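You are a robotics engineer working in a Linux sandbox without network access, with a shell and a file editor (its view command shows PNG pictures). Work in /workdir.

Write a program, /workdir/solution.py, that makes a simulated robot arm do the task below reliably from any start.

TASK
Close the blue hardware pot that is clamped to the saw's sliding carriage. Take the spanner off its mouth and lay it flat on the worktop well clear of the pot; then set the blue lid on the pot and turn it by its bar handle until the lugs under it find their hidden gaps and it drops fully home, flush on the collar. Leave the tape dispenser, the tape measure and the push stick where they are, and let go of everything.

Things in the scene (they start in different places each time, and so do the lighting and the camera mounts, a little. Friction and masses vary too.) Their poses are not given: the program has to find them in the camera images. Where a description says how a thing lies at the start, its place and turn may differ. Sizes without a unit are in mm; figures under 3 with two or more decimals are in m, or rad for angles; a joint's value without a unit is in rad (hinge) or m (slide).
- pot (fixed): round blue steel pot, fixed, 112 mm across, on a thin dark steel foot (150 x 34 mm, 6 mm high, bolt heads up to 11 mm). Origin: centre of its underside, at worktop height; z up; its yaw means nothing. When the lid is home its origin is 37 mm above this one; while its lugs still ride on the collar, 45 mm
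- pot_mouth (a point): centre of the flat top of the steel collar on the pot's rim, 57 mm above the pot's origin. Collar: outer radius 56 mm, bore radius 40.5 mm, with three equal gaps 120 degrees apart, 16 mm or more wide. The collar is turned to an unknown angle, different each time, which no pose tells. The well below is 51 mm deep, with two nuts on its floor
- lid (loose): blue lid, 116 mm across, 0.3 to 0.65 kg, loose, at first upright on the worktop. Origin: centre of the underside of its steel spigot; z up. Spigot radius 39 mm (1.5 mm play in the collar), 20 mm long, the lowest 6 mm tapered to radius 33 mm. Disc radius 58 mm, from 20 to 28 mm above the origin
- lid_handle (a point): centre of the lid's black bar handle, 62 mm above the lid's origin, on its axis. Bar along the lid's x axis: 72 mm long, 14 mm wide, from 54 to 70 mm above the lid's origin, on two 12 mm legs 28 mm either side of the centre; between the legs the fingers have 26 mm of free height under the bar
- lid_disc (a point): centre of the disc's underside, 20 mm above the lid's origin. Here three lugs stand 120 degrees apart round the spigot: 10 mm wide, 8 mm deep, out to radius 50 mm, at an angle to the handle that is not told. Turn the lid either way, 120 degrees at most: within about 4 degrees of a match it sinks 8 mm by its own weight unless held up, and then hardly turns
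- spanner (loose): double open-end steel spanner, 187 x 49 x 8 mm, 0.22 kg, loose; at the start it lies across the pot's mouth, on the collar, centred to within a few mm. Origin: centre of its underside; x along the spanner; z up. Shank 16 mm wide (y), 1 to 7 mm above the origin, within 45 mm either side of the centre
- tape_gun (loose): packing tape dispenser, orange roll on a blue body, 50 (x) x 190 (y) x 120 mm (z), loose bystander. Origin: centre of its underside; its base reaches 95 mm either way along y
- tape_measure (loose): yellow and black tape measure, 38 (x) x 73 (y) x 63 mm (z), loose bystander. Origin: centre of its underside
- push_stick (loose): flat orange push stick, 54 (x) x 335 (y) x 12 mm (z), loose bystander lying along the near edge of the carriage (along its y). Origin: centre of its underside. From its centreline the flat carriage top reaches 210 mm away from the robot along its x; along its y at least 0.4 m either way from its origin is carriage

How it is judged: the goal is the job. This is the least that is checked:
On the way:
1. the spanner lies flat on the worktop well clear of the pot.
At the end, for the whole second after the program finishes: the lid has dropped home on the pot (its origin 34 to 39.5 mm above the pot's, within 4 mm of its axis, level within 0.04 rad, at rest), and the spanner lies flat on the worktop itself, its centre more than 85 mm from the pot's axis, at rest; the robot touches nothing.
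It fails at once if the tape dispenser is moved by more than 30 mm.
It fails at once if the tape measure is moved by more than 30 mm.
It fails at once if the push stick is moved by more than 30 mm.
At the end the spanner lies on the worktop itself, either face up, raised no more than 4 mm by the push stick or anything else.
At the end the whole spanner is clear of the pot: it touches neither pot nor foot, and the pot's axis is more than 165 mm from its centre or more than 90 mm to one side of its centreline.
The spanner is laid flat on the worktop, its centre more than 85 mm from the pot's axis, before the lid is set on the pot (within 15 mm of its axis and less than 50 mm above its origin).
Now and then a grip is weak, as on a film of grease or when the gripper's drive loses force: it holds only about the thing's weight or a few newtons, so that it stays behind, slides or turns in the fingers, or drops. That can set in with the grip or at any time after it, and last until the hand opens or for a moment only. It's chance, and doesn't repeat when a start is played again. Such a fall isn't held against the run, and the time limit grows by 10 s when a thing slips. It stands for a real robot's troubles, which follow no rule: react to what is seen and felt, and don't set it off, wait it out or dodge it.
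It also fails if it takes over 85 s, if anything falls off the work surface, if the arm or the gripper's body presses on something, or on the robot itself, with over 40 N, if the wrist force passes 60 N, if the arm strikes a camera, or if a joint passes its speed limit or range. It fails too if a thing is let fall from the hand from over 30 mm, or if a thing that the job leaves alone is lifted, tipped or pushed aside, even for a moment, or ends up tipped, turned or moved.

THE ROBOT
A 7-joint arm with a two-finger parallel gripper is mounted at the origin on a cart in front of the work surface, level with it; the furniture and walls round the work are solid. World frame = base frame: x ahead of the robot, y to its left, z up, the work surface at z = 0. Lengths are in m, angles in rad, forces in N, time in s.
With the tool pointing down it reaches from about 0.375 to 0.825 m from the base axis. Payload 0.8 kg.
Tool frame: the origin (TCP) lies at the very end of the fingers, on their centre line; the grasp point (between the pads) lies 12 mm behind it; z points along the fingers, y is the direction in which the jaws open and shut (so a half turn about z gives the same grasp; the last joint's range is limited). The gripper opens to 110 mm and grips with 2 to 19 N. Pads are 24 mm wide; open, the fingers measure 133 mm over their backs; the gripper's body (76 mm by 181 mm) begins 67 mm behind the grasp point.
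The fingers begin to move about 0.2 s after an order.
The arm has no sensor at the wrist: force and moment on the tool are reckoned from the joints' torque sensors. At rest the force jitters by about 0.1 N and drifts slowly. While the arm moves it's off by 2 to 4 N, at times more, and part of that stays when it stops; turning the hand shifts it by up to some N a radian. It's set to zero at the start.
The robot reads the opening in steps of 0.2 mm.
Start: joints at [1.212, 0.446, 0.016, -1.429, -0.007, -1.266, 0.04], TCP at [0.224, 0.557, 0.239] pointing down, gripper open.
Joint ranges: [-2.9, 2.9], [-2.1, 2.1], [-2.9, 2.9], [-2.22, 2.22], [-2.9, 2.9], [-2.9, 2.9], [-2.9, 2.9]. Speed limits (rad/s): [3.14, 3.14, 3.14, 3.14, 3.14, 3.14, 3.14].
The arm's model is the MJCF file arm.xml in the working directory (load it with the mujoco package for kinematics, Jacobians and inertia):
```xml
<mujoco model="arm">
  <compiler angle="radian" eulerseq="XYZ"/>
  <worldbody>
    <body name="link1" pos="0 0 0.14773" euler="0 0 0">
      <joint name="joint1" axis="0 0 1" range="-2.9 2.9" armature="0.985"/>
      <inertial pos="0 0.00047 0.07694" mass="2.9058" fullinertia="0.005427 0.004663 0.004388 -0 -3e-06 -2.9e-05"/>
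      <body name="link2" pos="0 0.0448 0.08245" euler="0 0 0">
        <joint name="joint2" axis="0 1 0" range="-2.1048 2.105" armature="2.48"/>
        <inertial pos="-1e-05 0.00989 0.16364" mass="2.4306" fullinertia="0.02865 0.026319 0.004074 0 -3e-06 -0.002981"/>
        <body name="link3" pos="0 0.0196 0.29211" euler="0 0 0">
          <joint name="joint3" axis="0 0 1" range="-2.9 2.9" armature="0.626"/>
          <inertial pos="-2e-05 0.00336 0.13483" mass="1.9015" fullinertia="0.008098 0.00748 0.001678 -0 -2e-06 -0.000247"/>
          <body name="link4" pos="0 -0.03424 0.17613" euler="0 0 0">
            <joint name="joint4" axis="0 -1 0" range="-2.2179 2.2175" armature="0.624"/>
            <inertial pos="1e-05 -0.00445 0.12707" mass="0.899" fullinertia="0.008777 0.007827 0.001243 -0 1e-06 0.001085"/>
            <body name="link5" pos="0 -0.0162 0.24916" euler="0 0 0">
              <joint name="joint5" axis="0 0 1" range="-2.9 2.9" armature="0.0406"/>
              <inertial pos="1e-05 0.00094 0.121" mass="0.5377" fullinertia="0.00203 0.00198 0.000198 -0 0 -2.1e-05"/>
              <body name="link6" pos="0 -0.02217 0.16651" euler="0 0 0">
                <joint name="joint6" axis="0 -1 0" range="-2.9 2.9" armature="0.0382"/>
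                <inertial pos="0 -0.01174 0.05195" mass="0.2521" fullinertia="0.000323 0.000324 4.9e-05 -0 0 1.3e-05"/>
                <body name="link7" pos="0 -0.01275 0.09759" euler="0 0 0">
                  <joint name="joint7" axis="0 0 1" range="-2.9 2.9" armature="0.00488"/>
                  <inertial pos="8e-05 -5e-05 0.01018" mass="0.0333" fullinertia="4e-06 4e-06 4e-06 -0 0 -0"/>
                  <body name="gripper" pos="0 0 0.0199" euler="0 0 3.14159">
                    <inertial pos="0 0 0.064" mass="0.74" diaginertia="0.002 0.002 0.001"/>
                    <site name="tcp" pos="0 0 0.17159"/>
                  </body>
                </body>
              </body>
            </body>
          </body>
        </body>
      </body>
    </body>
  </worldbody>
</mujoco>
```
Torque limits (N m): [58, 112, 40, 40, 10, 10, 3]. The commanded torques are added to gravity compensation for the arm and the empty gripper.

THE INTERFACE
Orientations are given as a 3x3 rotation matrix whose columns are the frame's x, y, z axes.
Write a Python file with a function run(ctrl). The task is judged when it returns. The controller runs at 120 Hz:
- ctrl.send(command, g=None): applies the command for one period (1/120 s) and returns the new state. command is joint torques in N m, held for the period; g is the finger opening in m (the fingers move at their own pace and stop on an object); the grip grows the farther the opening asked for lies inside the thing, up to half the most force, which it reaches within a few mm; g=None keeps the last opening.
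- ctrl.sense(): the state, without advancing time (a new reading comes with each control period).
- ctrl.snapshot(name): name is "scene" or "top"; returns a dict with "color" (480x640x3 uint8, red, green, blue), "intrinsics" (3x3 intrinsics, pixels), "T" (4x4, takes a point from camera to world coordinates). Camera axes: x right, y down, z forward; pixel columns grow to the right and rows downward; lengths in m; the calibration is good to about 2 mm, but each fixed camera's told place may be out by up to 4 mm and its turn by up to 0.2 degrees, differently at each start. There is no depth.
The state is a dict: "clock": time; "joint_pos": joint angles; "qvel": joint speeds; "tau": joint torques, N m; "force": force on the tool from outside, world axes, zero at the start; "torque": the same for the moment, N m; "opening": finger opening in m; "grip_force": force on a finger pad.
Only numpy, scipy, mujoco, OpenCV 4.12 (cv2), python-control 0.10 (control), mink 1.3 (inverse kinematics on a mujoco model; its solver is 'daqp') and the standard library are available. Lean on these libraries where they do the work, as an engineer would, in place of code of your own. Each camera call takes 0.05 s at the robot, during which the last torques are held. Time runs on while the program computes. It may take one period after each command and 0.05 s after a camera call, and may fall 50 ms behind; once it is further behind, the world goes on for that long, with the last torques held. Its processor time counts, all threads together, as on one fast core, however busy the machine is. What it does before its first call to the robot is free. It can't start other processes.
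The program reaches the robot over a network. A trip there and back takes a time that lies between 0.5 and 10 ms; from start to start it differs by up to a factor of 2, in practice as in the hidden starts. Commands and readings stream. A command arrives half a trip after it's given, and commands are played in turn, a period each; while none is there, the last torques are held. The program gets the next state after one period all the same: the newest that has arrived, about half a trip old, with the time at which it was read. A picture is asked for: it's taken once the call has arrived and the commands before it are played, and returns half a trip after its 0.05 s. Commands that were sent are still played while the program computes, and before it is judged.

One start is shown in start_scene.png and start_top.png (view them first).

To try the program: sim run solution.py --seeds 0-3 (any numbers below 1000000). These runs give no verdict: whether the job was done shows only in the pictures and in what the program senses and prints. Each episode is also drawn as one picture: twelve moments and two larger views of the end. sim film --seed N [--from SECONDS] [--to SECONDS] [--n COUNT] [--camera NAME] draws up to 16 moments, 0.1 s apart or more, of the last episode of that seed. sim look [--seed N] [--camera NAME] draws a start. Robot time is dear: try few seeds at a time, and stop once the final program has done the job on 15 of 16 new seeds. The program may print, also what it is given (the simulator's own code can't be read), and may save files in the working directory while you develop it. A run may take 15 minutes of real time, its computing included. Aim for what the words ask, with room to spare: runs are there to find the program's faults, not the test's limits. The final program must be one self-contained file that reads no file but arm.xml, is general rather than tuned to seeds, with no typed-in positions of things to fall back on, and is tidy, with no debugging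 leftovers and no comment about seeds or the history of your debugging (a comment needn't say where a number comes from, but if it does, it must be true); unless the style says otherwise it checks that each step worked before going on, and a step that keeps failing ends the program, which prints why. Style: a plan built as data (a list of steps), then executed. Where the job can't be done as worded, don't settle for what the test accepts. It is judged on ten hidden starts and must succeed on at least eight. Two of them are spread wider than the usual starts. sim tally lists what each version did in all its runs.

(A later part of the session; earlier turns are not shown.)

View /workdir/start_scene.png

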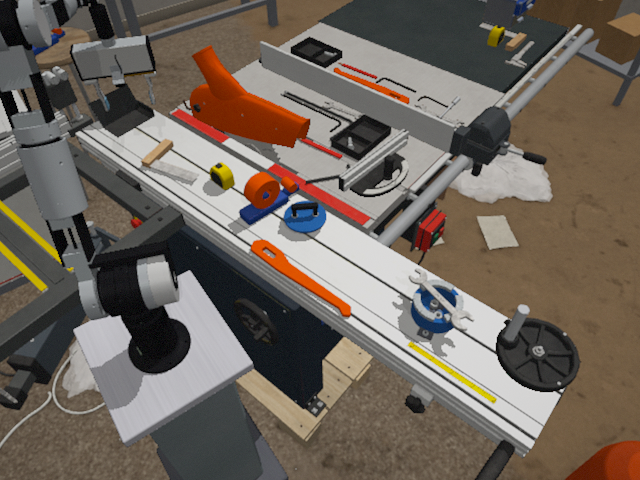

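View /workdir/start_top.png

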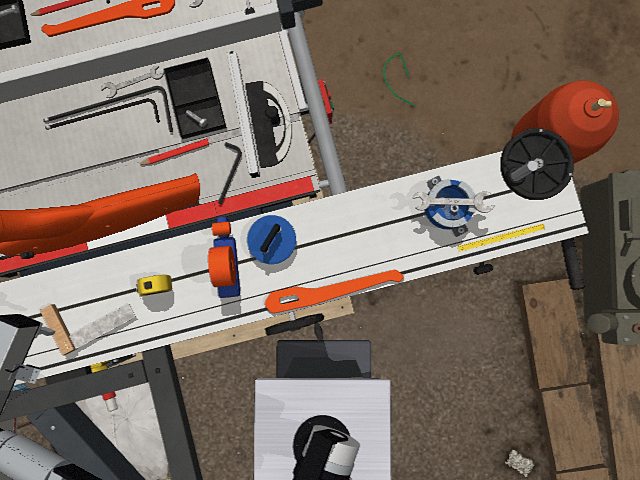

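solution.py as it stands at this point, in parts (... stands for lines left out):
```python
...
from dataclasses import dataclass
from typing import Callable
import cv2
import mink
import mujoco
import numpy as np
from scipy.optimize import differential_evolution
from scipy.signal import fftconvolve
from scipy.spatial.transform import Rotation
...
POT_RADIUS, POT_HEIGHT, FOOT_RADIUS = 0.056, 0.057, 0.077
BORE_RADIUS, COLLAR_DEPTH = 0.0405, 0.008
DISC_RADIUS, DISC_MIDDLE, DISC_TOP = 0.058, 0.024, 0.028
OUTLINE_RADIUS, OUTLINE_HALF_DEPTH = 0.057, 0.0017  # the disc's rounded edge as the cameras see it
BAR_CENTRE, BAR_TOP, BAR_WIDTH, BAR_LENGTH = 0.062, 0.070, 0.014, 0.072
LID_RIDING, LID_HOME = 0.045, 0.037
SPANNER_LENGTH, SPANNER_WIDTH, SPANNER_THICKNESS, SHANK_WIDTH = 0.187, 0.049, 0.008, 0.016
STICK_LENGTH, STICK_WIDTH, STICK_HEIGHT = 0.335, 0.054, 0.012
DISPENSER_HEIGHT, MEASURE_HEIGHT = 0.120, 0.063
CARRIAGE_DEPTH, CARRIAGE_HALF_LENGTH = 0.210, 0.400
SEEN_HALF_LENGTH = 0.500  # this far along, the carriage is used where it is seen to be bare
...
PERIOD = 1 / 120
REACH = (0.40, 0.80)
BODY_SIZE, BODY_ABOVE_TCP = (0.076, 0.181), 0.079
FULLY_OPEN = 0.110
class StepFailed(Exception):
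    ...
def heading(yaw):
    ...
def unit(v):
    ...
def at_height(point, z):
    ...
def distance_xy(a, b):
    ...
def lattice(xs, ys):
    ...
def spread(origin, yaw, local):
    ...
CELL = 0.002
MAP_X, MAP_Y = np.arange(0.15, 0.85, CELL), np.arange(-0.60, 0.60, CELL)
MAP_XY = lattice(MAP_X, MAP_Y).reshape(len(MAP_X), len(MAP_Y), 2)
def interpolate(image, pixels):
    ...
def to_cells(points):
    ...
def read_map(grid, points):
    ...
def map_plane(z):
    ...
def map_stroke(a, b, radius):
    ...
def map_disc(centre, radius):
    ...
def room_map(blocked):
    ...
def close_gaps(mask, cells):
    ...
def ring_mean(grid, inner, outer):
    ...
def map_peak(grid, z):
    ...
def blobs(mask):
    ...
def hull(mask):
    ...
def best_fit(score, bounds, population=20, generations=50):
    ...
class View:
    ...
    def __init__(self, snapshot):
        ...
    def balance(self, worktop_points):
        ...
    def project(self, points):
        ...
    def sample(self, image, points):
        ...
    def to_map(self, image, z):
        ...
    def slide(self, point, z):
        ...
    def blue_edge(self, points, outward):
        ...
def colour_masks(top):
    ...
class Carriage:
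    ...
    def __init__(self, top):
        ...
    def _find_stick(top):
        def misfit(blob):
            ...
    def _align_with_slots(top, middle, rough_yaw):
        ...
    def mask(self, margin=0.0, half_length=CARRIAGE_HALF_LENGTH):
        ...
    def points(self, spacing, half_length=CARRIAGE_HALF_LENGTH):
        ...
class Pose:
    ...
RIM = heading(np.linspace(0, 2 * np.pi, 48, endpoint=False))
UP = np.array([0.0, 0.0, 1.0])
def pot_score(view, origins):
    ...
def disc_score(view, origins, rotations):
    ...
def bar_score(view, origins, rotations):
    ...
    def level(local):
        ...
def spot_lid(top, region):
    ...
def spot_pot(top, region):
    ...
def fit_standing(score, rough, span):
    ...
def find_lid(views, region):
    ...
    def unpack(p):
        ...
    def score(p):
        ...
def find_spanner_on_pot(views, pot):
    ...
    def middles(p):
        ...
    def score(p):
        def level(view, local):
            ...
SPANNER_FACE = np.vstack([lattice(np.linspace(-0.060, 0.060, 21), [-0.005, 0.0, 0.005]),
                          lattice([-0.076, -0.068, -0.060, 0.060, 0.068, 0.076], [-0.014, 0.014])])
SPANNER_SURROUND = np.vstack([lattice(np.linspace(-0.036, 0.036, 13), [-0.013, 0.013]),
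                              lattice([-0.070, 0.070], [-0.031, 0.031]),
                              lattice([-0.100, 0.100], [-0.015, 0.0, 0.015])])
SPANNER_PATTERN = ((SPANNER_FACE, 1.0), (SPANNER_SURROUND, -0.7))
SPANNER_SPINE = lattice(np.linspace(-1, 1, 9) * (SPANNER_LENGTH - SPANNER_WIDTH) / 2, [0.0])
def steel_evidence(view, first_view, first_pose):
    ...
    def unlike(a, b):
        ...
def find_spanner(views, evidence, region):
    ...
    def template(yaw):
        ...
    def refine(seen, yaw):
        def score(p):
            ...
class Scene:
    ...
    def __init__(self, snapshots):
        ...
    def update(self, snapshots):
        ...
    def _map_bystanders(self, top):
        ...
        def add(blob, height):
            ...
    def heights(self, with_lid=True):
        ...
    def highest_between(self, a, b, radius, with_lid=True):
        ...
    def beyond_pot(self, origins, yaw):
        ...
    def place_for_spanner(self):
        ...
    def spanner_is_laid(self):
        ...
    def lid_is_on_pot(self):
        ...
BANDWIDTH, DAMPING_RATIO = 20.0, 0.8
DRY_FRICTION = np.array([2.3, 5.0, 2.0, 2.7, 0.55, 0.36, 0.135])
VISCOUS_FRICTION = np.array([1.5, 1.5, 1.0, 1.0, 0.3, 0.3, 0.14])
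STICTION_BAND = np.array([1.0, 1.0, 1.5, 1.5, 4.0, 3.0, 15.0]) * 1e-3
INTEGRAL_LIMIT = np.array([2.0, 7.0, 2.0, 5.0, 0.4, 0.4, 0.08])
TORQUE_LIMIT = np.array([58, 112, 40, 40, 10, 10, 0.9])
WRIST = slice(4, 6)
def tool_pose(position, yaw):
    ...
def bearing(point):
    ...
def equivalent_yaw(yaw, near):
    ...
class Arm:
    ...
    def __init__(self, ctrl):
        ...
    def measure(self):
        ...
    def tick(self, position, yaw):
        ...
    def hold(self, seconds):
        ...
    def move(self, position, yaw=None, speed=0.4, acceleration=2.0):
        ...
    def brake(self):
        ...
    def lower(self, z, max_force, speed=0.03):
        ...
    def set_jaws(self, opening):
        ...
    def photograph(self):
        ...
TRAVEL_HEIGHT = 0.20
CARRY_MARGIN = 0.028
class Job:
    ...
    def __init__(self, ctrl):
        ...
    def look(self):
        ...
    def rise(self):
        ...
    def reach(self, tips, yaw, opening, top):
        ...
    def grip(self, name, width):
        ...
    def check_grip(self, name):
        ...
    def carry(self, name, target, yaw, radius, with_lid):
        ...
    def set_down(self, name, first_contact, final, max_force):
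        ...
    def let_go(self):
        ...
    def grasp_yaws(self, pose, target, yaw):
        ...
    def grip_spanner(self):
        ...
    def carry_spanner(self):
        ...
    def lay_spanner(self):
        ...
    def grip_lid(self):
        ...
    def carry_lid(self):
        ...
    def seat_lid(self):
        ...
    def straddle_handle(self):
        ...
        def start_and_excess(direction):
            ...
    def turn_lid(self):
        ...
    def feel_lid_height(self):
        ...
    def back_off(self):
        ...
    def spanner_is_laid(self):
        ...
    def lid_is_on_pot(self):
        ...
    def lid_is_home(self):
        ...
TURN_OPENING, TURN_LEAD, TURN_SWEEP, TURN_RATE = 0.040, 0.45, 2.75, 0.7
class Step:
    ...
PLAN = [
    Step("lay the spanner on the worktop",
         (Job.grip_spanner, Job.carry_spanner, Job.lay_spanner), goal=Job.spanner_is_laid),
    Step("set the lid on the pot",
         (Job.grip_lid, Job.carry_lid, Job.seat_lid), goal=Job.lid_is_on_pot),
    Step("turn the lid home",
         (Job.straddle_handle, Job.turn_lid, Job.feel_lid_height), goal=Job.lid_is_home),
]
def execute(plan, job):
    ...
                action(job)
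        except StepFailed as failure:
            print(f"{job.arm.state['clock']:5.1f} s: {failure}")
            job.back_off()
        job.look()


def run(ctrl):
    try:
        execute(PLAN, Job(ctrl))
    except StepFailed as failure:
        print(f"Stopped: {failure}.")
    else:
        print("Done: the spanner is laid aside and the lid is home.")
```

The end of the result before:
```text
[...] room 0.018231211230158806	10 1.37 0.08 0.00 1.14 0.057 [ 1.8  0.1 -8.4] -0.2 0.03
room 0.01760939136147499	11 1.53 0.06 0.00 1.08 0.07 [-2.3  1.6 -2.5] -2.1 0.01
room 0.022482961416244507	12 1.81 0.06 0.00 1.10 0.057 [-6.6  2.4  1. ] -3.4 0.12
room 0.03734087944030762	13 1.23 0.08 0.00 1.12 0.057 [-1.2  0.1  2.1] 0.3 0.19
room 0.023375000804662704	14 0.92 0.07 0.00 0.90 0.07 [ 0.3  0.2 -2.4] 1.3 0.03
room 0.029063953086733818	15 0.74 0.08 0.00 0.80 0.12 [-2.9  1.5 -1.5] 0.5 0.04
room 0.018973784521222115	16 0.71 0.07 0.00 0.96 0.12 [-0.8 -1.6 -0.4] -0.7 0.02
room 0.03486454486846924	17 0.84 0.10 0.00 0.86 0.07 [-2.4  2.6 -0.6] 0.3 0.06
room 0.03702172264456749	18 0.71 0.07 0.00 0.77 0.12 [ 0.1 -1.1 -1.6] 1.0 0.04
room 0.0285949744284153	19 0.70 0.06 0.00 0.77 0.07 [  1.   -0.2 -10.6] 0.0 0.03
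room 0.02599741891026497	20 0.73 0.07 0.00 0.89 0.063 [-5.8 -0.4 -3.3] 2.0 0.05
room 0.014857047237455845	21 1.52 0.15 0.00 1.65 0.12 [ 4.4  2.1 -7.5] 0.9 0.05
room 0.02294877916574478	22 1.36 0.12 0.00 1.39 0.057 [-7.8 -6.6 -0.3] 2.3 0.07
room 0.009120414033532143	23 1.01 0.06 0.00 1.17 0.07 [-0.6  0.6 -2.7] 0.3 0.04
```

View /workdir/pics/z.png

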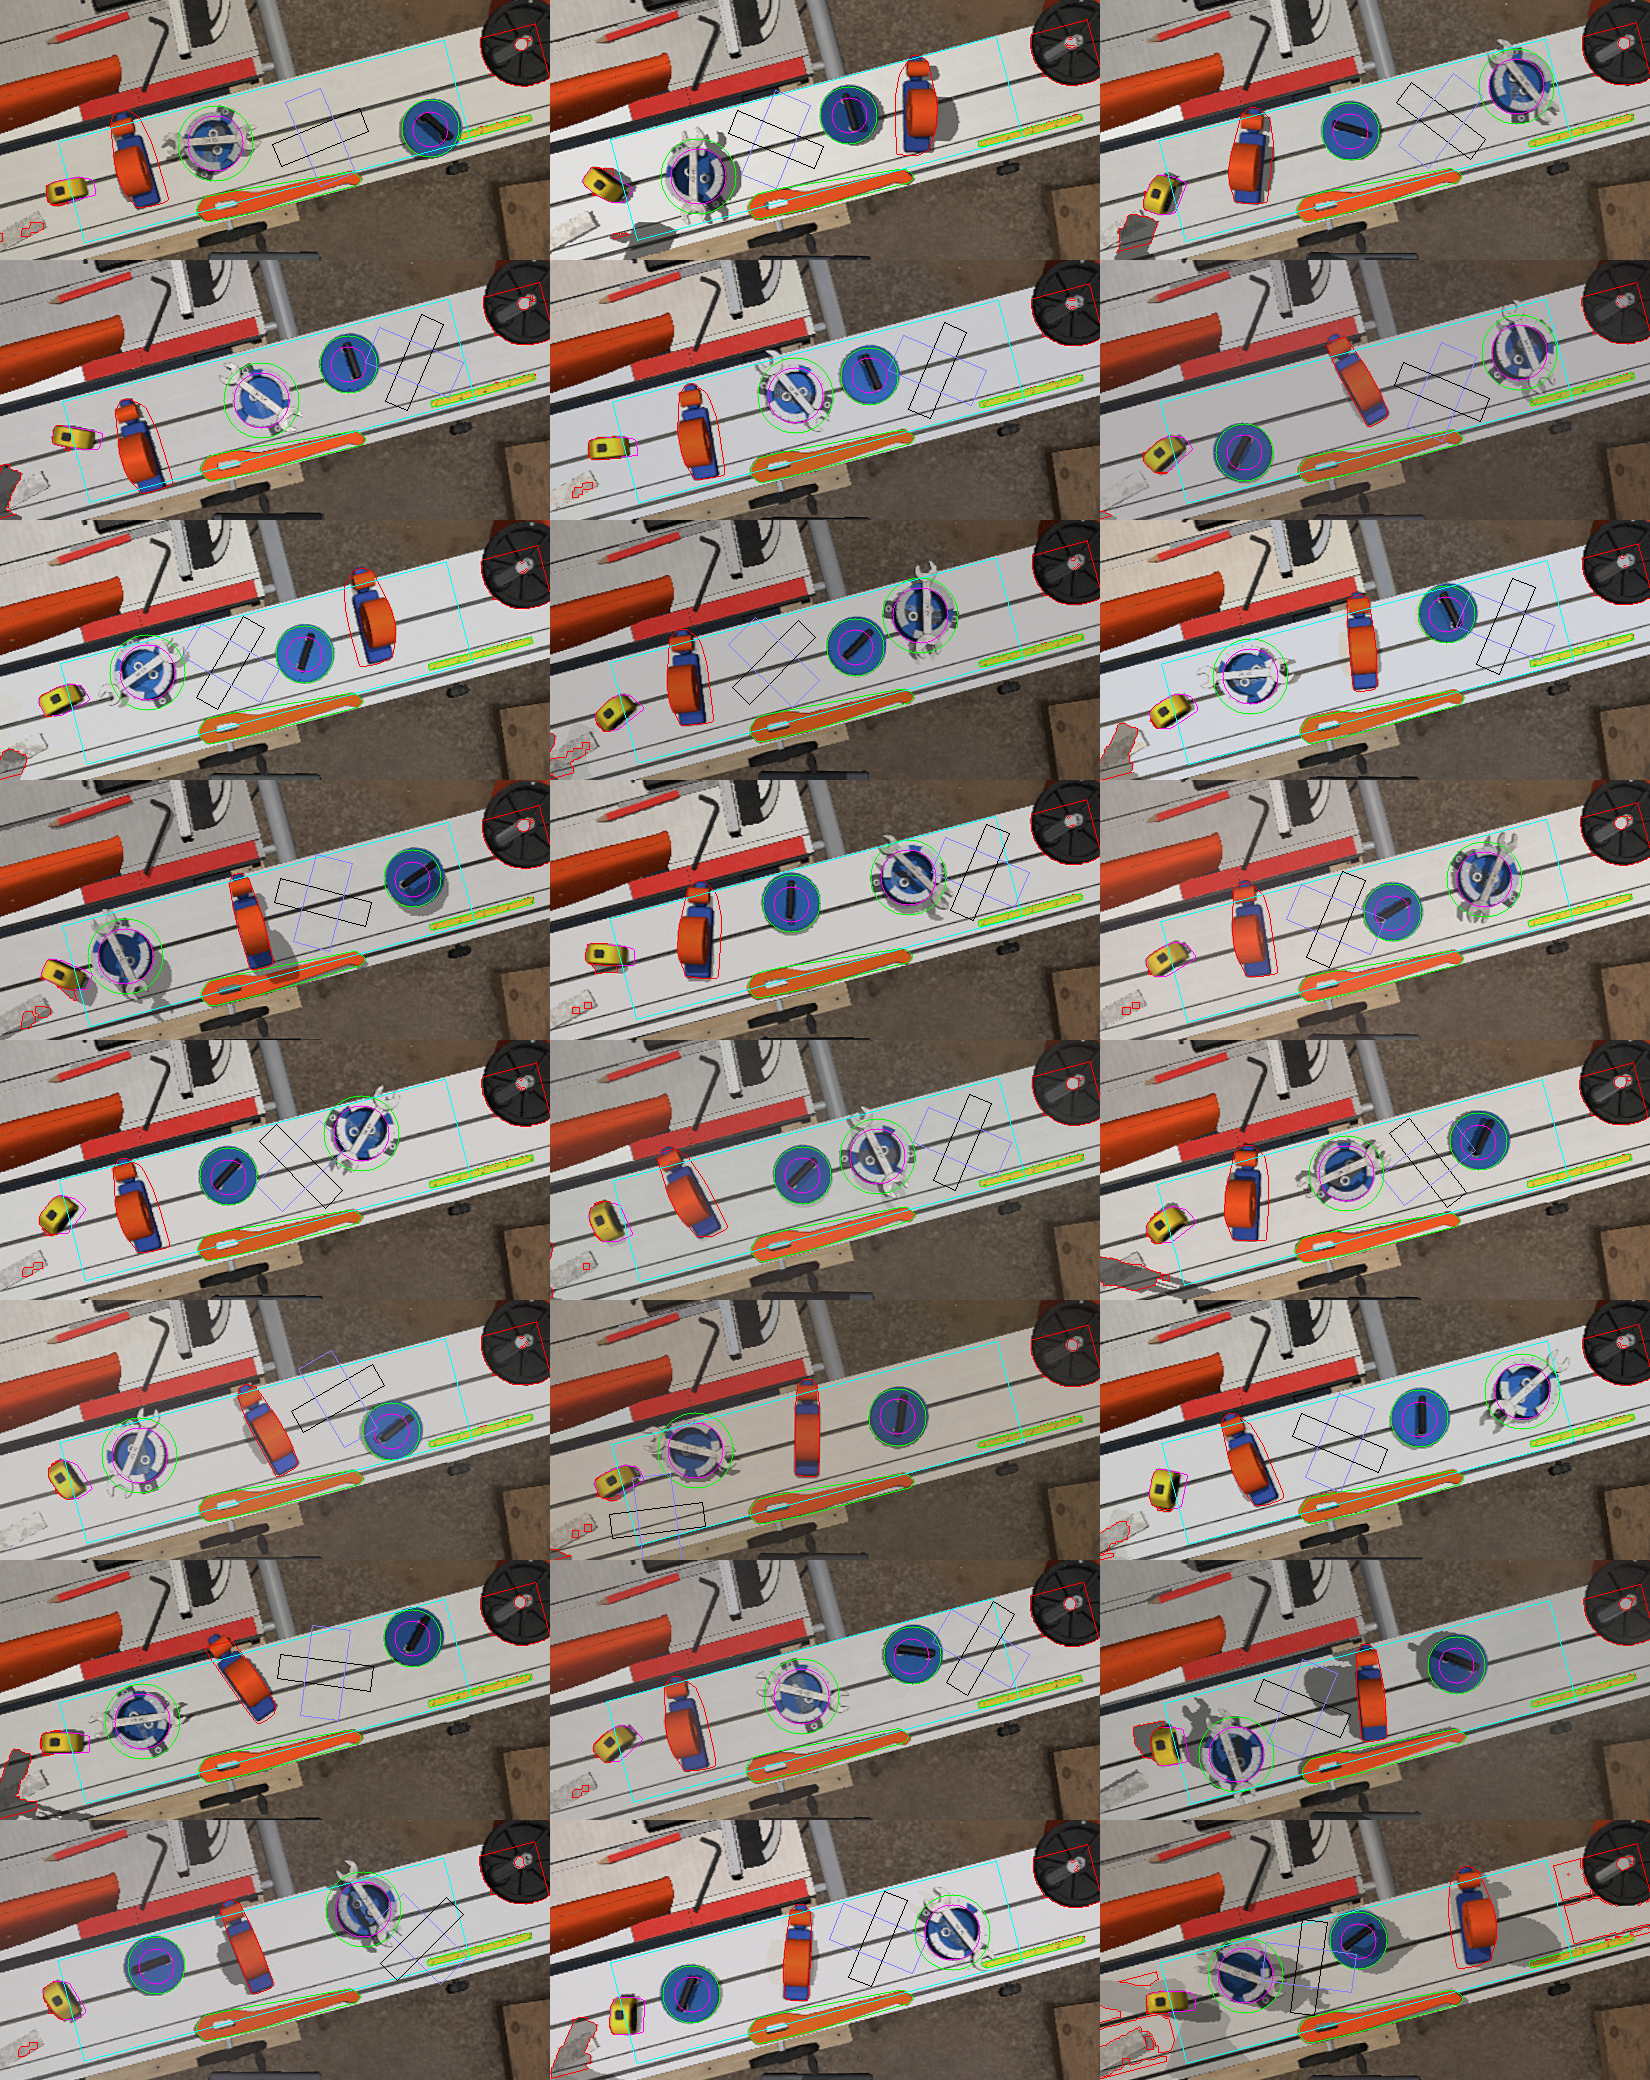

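```bash
cd /workdir; cat > dev/mk.py <<'E'
"""builds dev/logged.py = solution + recording wrapper"""
import sys
src=open('/workdir/solution.py').read()
extra=open(sys.argv[1]).read() if len(sys.argv)>1 else ''
open('/workdir/dev/logged.py','w').write(src+'''
import pickle,time
_run=run; LOG=[];SN=[];EV=[]
_tick=Arm.tick
def tick(self,p,y):
    _tick(self,p,y); m,my=self.measure()
    LOG.append(dict(self.state,ref=np.array(p),yaw=y,pos=m,myaw=my,qr=self.path.q.copy(),g=self.opening,soft=self.soft_wrist,ff=self.force.copy()))
Arm.tick=tick
_ph=Arm.photograph
def ph(self):
    r=_ph(self);SN.append(r);return r
Arm.photograph=ph
_up=Scene.update
def show(S):
    f=lambda p:f"{np.round(p.origin*1e3,1)} yaw {np.degrees(p.yaw):.0f} tilt {np.degrees(p.tilt):.1f}"
    print("      pot",np.round(S.pot[:2]*1e3,1),"lid",f(S.lid),"| sp",f(S.spanner))
def up(self,*a,**k):
    if len(SN)==2:show(self)
    _up(self,*a,**k);show(self)
Scene.update=up
'''+extra+'''
def run(ctrl):
    try:_run(ctrl)
    finally:
        n=f'/workdir/data/run_{time.time_ns()//1000000%100000000}.pkl';print(n)
        pickle.dump((LOG,SN),open(n,'wb'))
''')
E
cat > dev/pl.py <<'E'
import pickle,sys,glob,numpy as np,matplotlib.pyplot as plt
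f=sys.argv[1] if len(sys.argv)>1 and sys.argv[1]!='-' else sorted(glob.glob('/workdir/data/run_*'))[-1]
log,sn=pickle.load(open(f,'rb'))
A={k:np.array([l[k] for l in log]) for k in log[0]}
if len(sys.argv)>2:
    m=(A['clock']>float(sys.argv[2]))&(A['clock']<float(sys.argv[3]));A={k:v[m] for k,v in A.items()}
t=A['clock'];_,ax=plt.subplots(7,1,figsize=(19,15),sharex=True)
ax[0].plot(t,A['ref'][:,2]*1e3,t,A['pos'][:,2]*1e3);ax[0].set_ylabel('z')
ax[1].plot(t,(A['pos']-A['ref'])*1e3);ax[1].set_ylim(-7,7);ax[1].set_ylabel('err')
ax[2].plot(t,A['ff']);ax[2].set_ylabel('F')
ax[3].plot(t,A['opening']*1e3,t,A['grip_force']);ax[3].set_ylim(0,60)
ax[4].plot(t,(A['qr']-A['joint_pos'])[:,4:]);ax[4].set_ylabel('e567')
ax[5].plot(t,A['tau'][:,6],t,A['torque'][:,2]);ax[5].set_ylabel('tau7,Mz')
ax[6].plot(t,A['joint_pos'][:,6],t,A['soft'])
for a in ax:a.grid()
plt.tight_layout();plt.savefig('/workdir/pics/p.png',dpi=90)
E
python dev/mk.py; time sim run dev/logged.py --seeds 0; python dev/pl.py
```

View /workdir/pics/p.png

```text
seed 0: ran (43.2 s, 2.38 s of it while the program computed)
  peaks (forces smoothed over 0.04 s; joint_speed as a share of its limit): {'wrist_N': 8.61, 'joint_speed': 0.76}
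  printed:
      0.0 s: lay the spanner on the worktop
    room 0.034832946956157684
      4.8 s: the spanner slipped out of the fingers
          pot [ 576.6 -294.8] lid [4.855e+02 3.740e+01 2.000e-01] yaw 75 tilt 0.6 | sp [ 575.8 -293.8   57. ] yaw 38 tilt 0.0
          pot [ 576.6 -294.8] lid [485.5  37.3   0. ] yaw 75 tilt 1.0 | sp [ 575.2 -293.7   58.3] yaw 39 tilt 4.6
      8.0 s: lay the spanner on the worktop
    room 0.034832946956157684
          pot [ 576.6 -294.8] lid [4.855e+02 3.740e+01 2.000e-01] yaw 75 tilt 0.5 | sp [ 508.6 -147.9   -1. ] yaw 53 tilt 7.4
     18.1 s: set the lid on the pot
          pot [ 576.6 -294.8] lid [ 579.5 -294.7   43.5] yaw 77 tilt 1.4 | sp [ 508.7 -147.7   -1.3] yaw 54 tilt 7.2
     28.8 s: turn the lid home
    lid height 37.0 mm True
          pot [ 576.6 -294.8] lid [ 577.6 -294.9   35.4] yaw 32 tilt 0.7 | sp [ 508.9 -147.7   -1.4] yaw 54 tilt 7.2
    Done: the spanner is laid aside and the lid is home.
    /workdir/data/run_18564764.pkl
seed 0 drawn, picture: /workdir/pics/film_26_0.png
1 run

real	2m18.887s
user	0m0.065s
sys	0m0.016s
```

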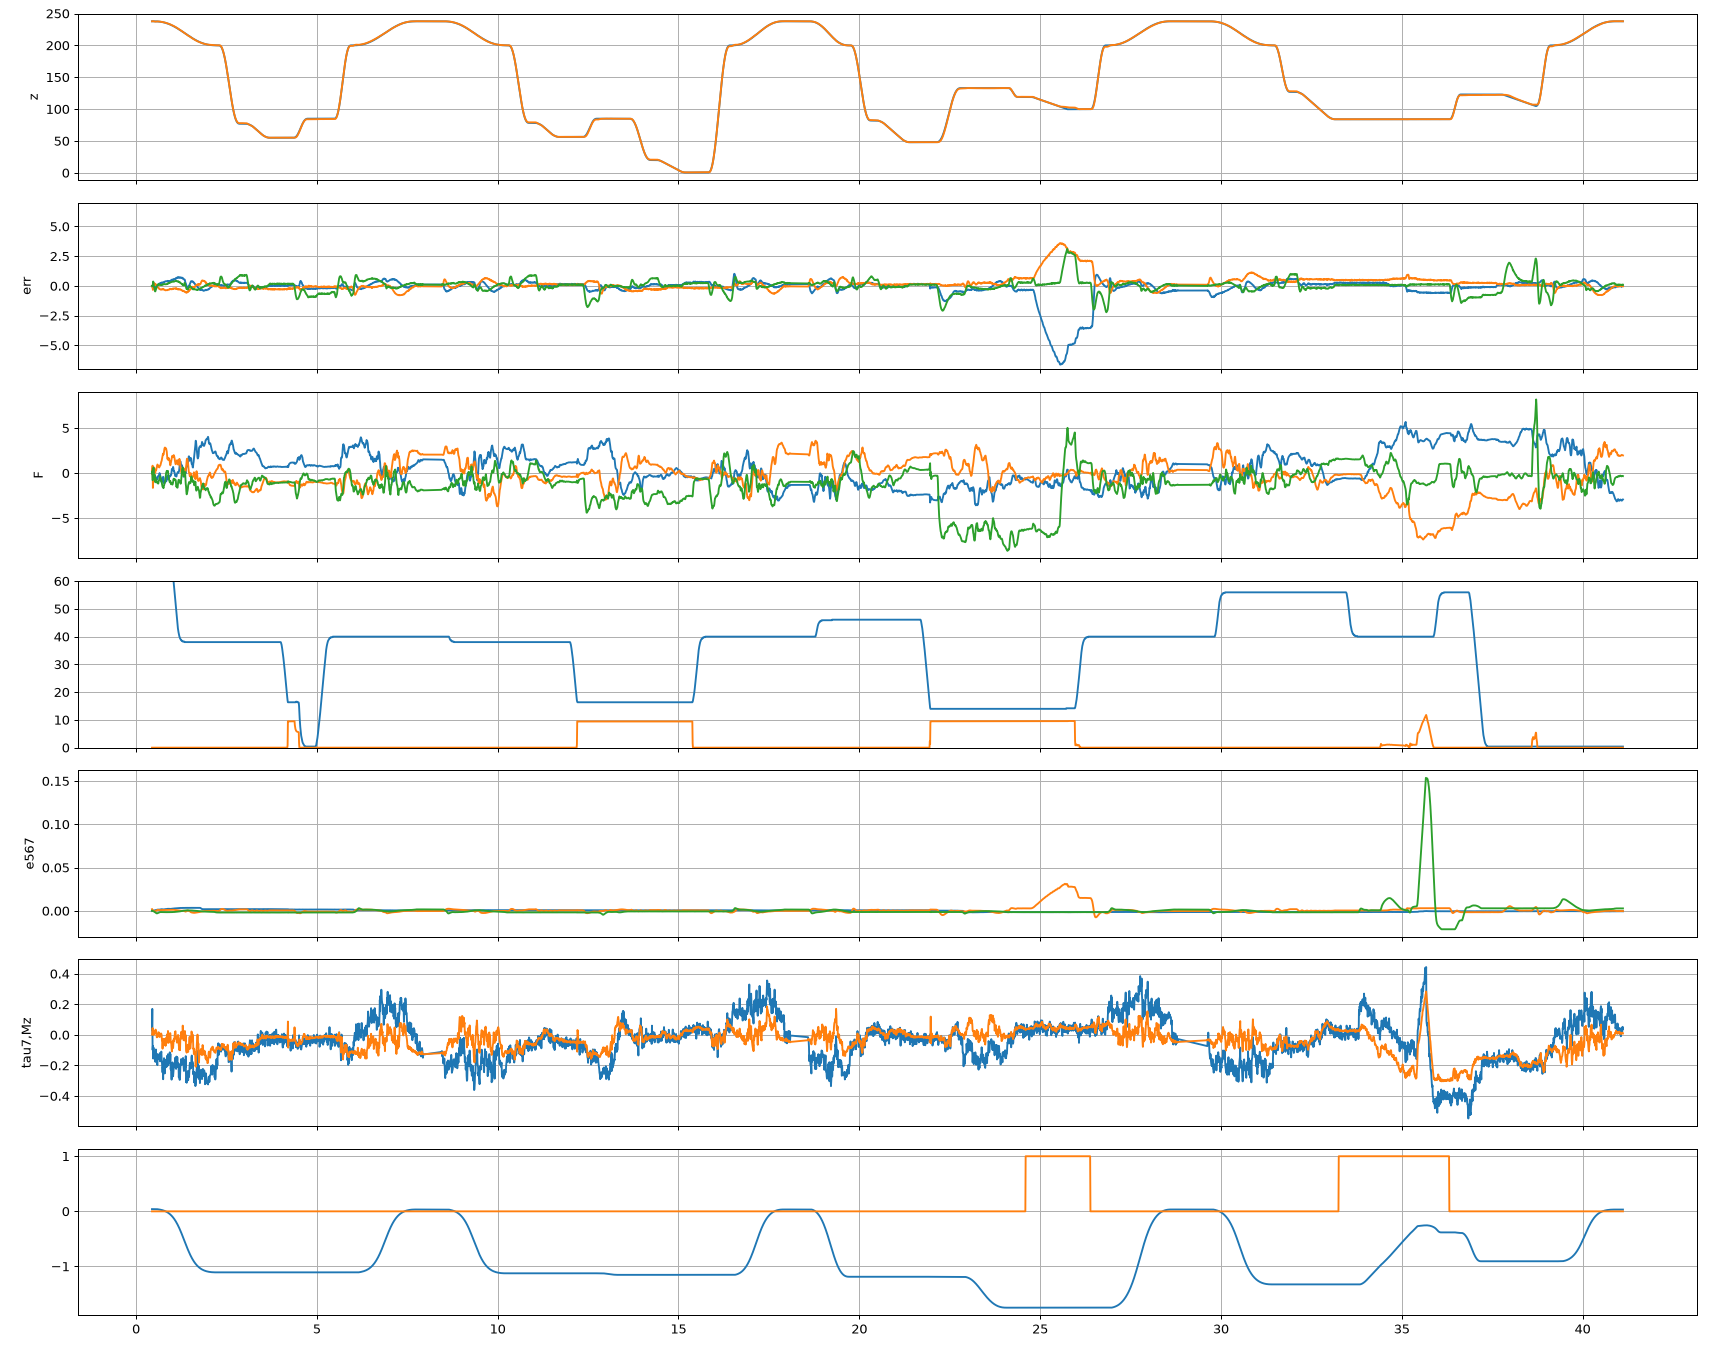

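```bash
cd /workdir; python dev/pl.py - 23.5 39.5
```

View /workdir/pics/p.png

View /workdir/pics/film_26_0.png

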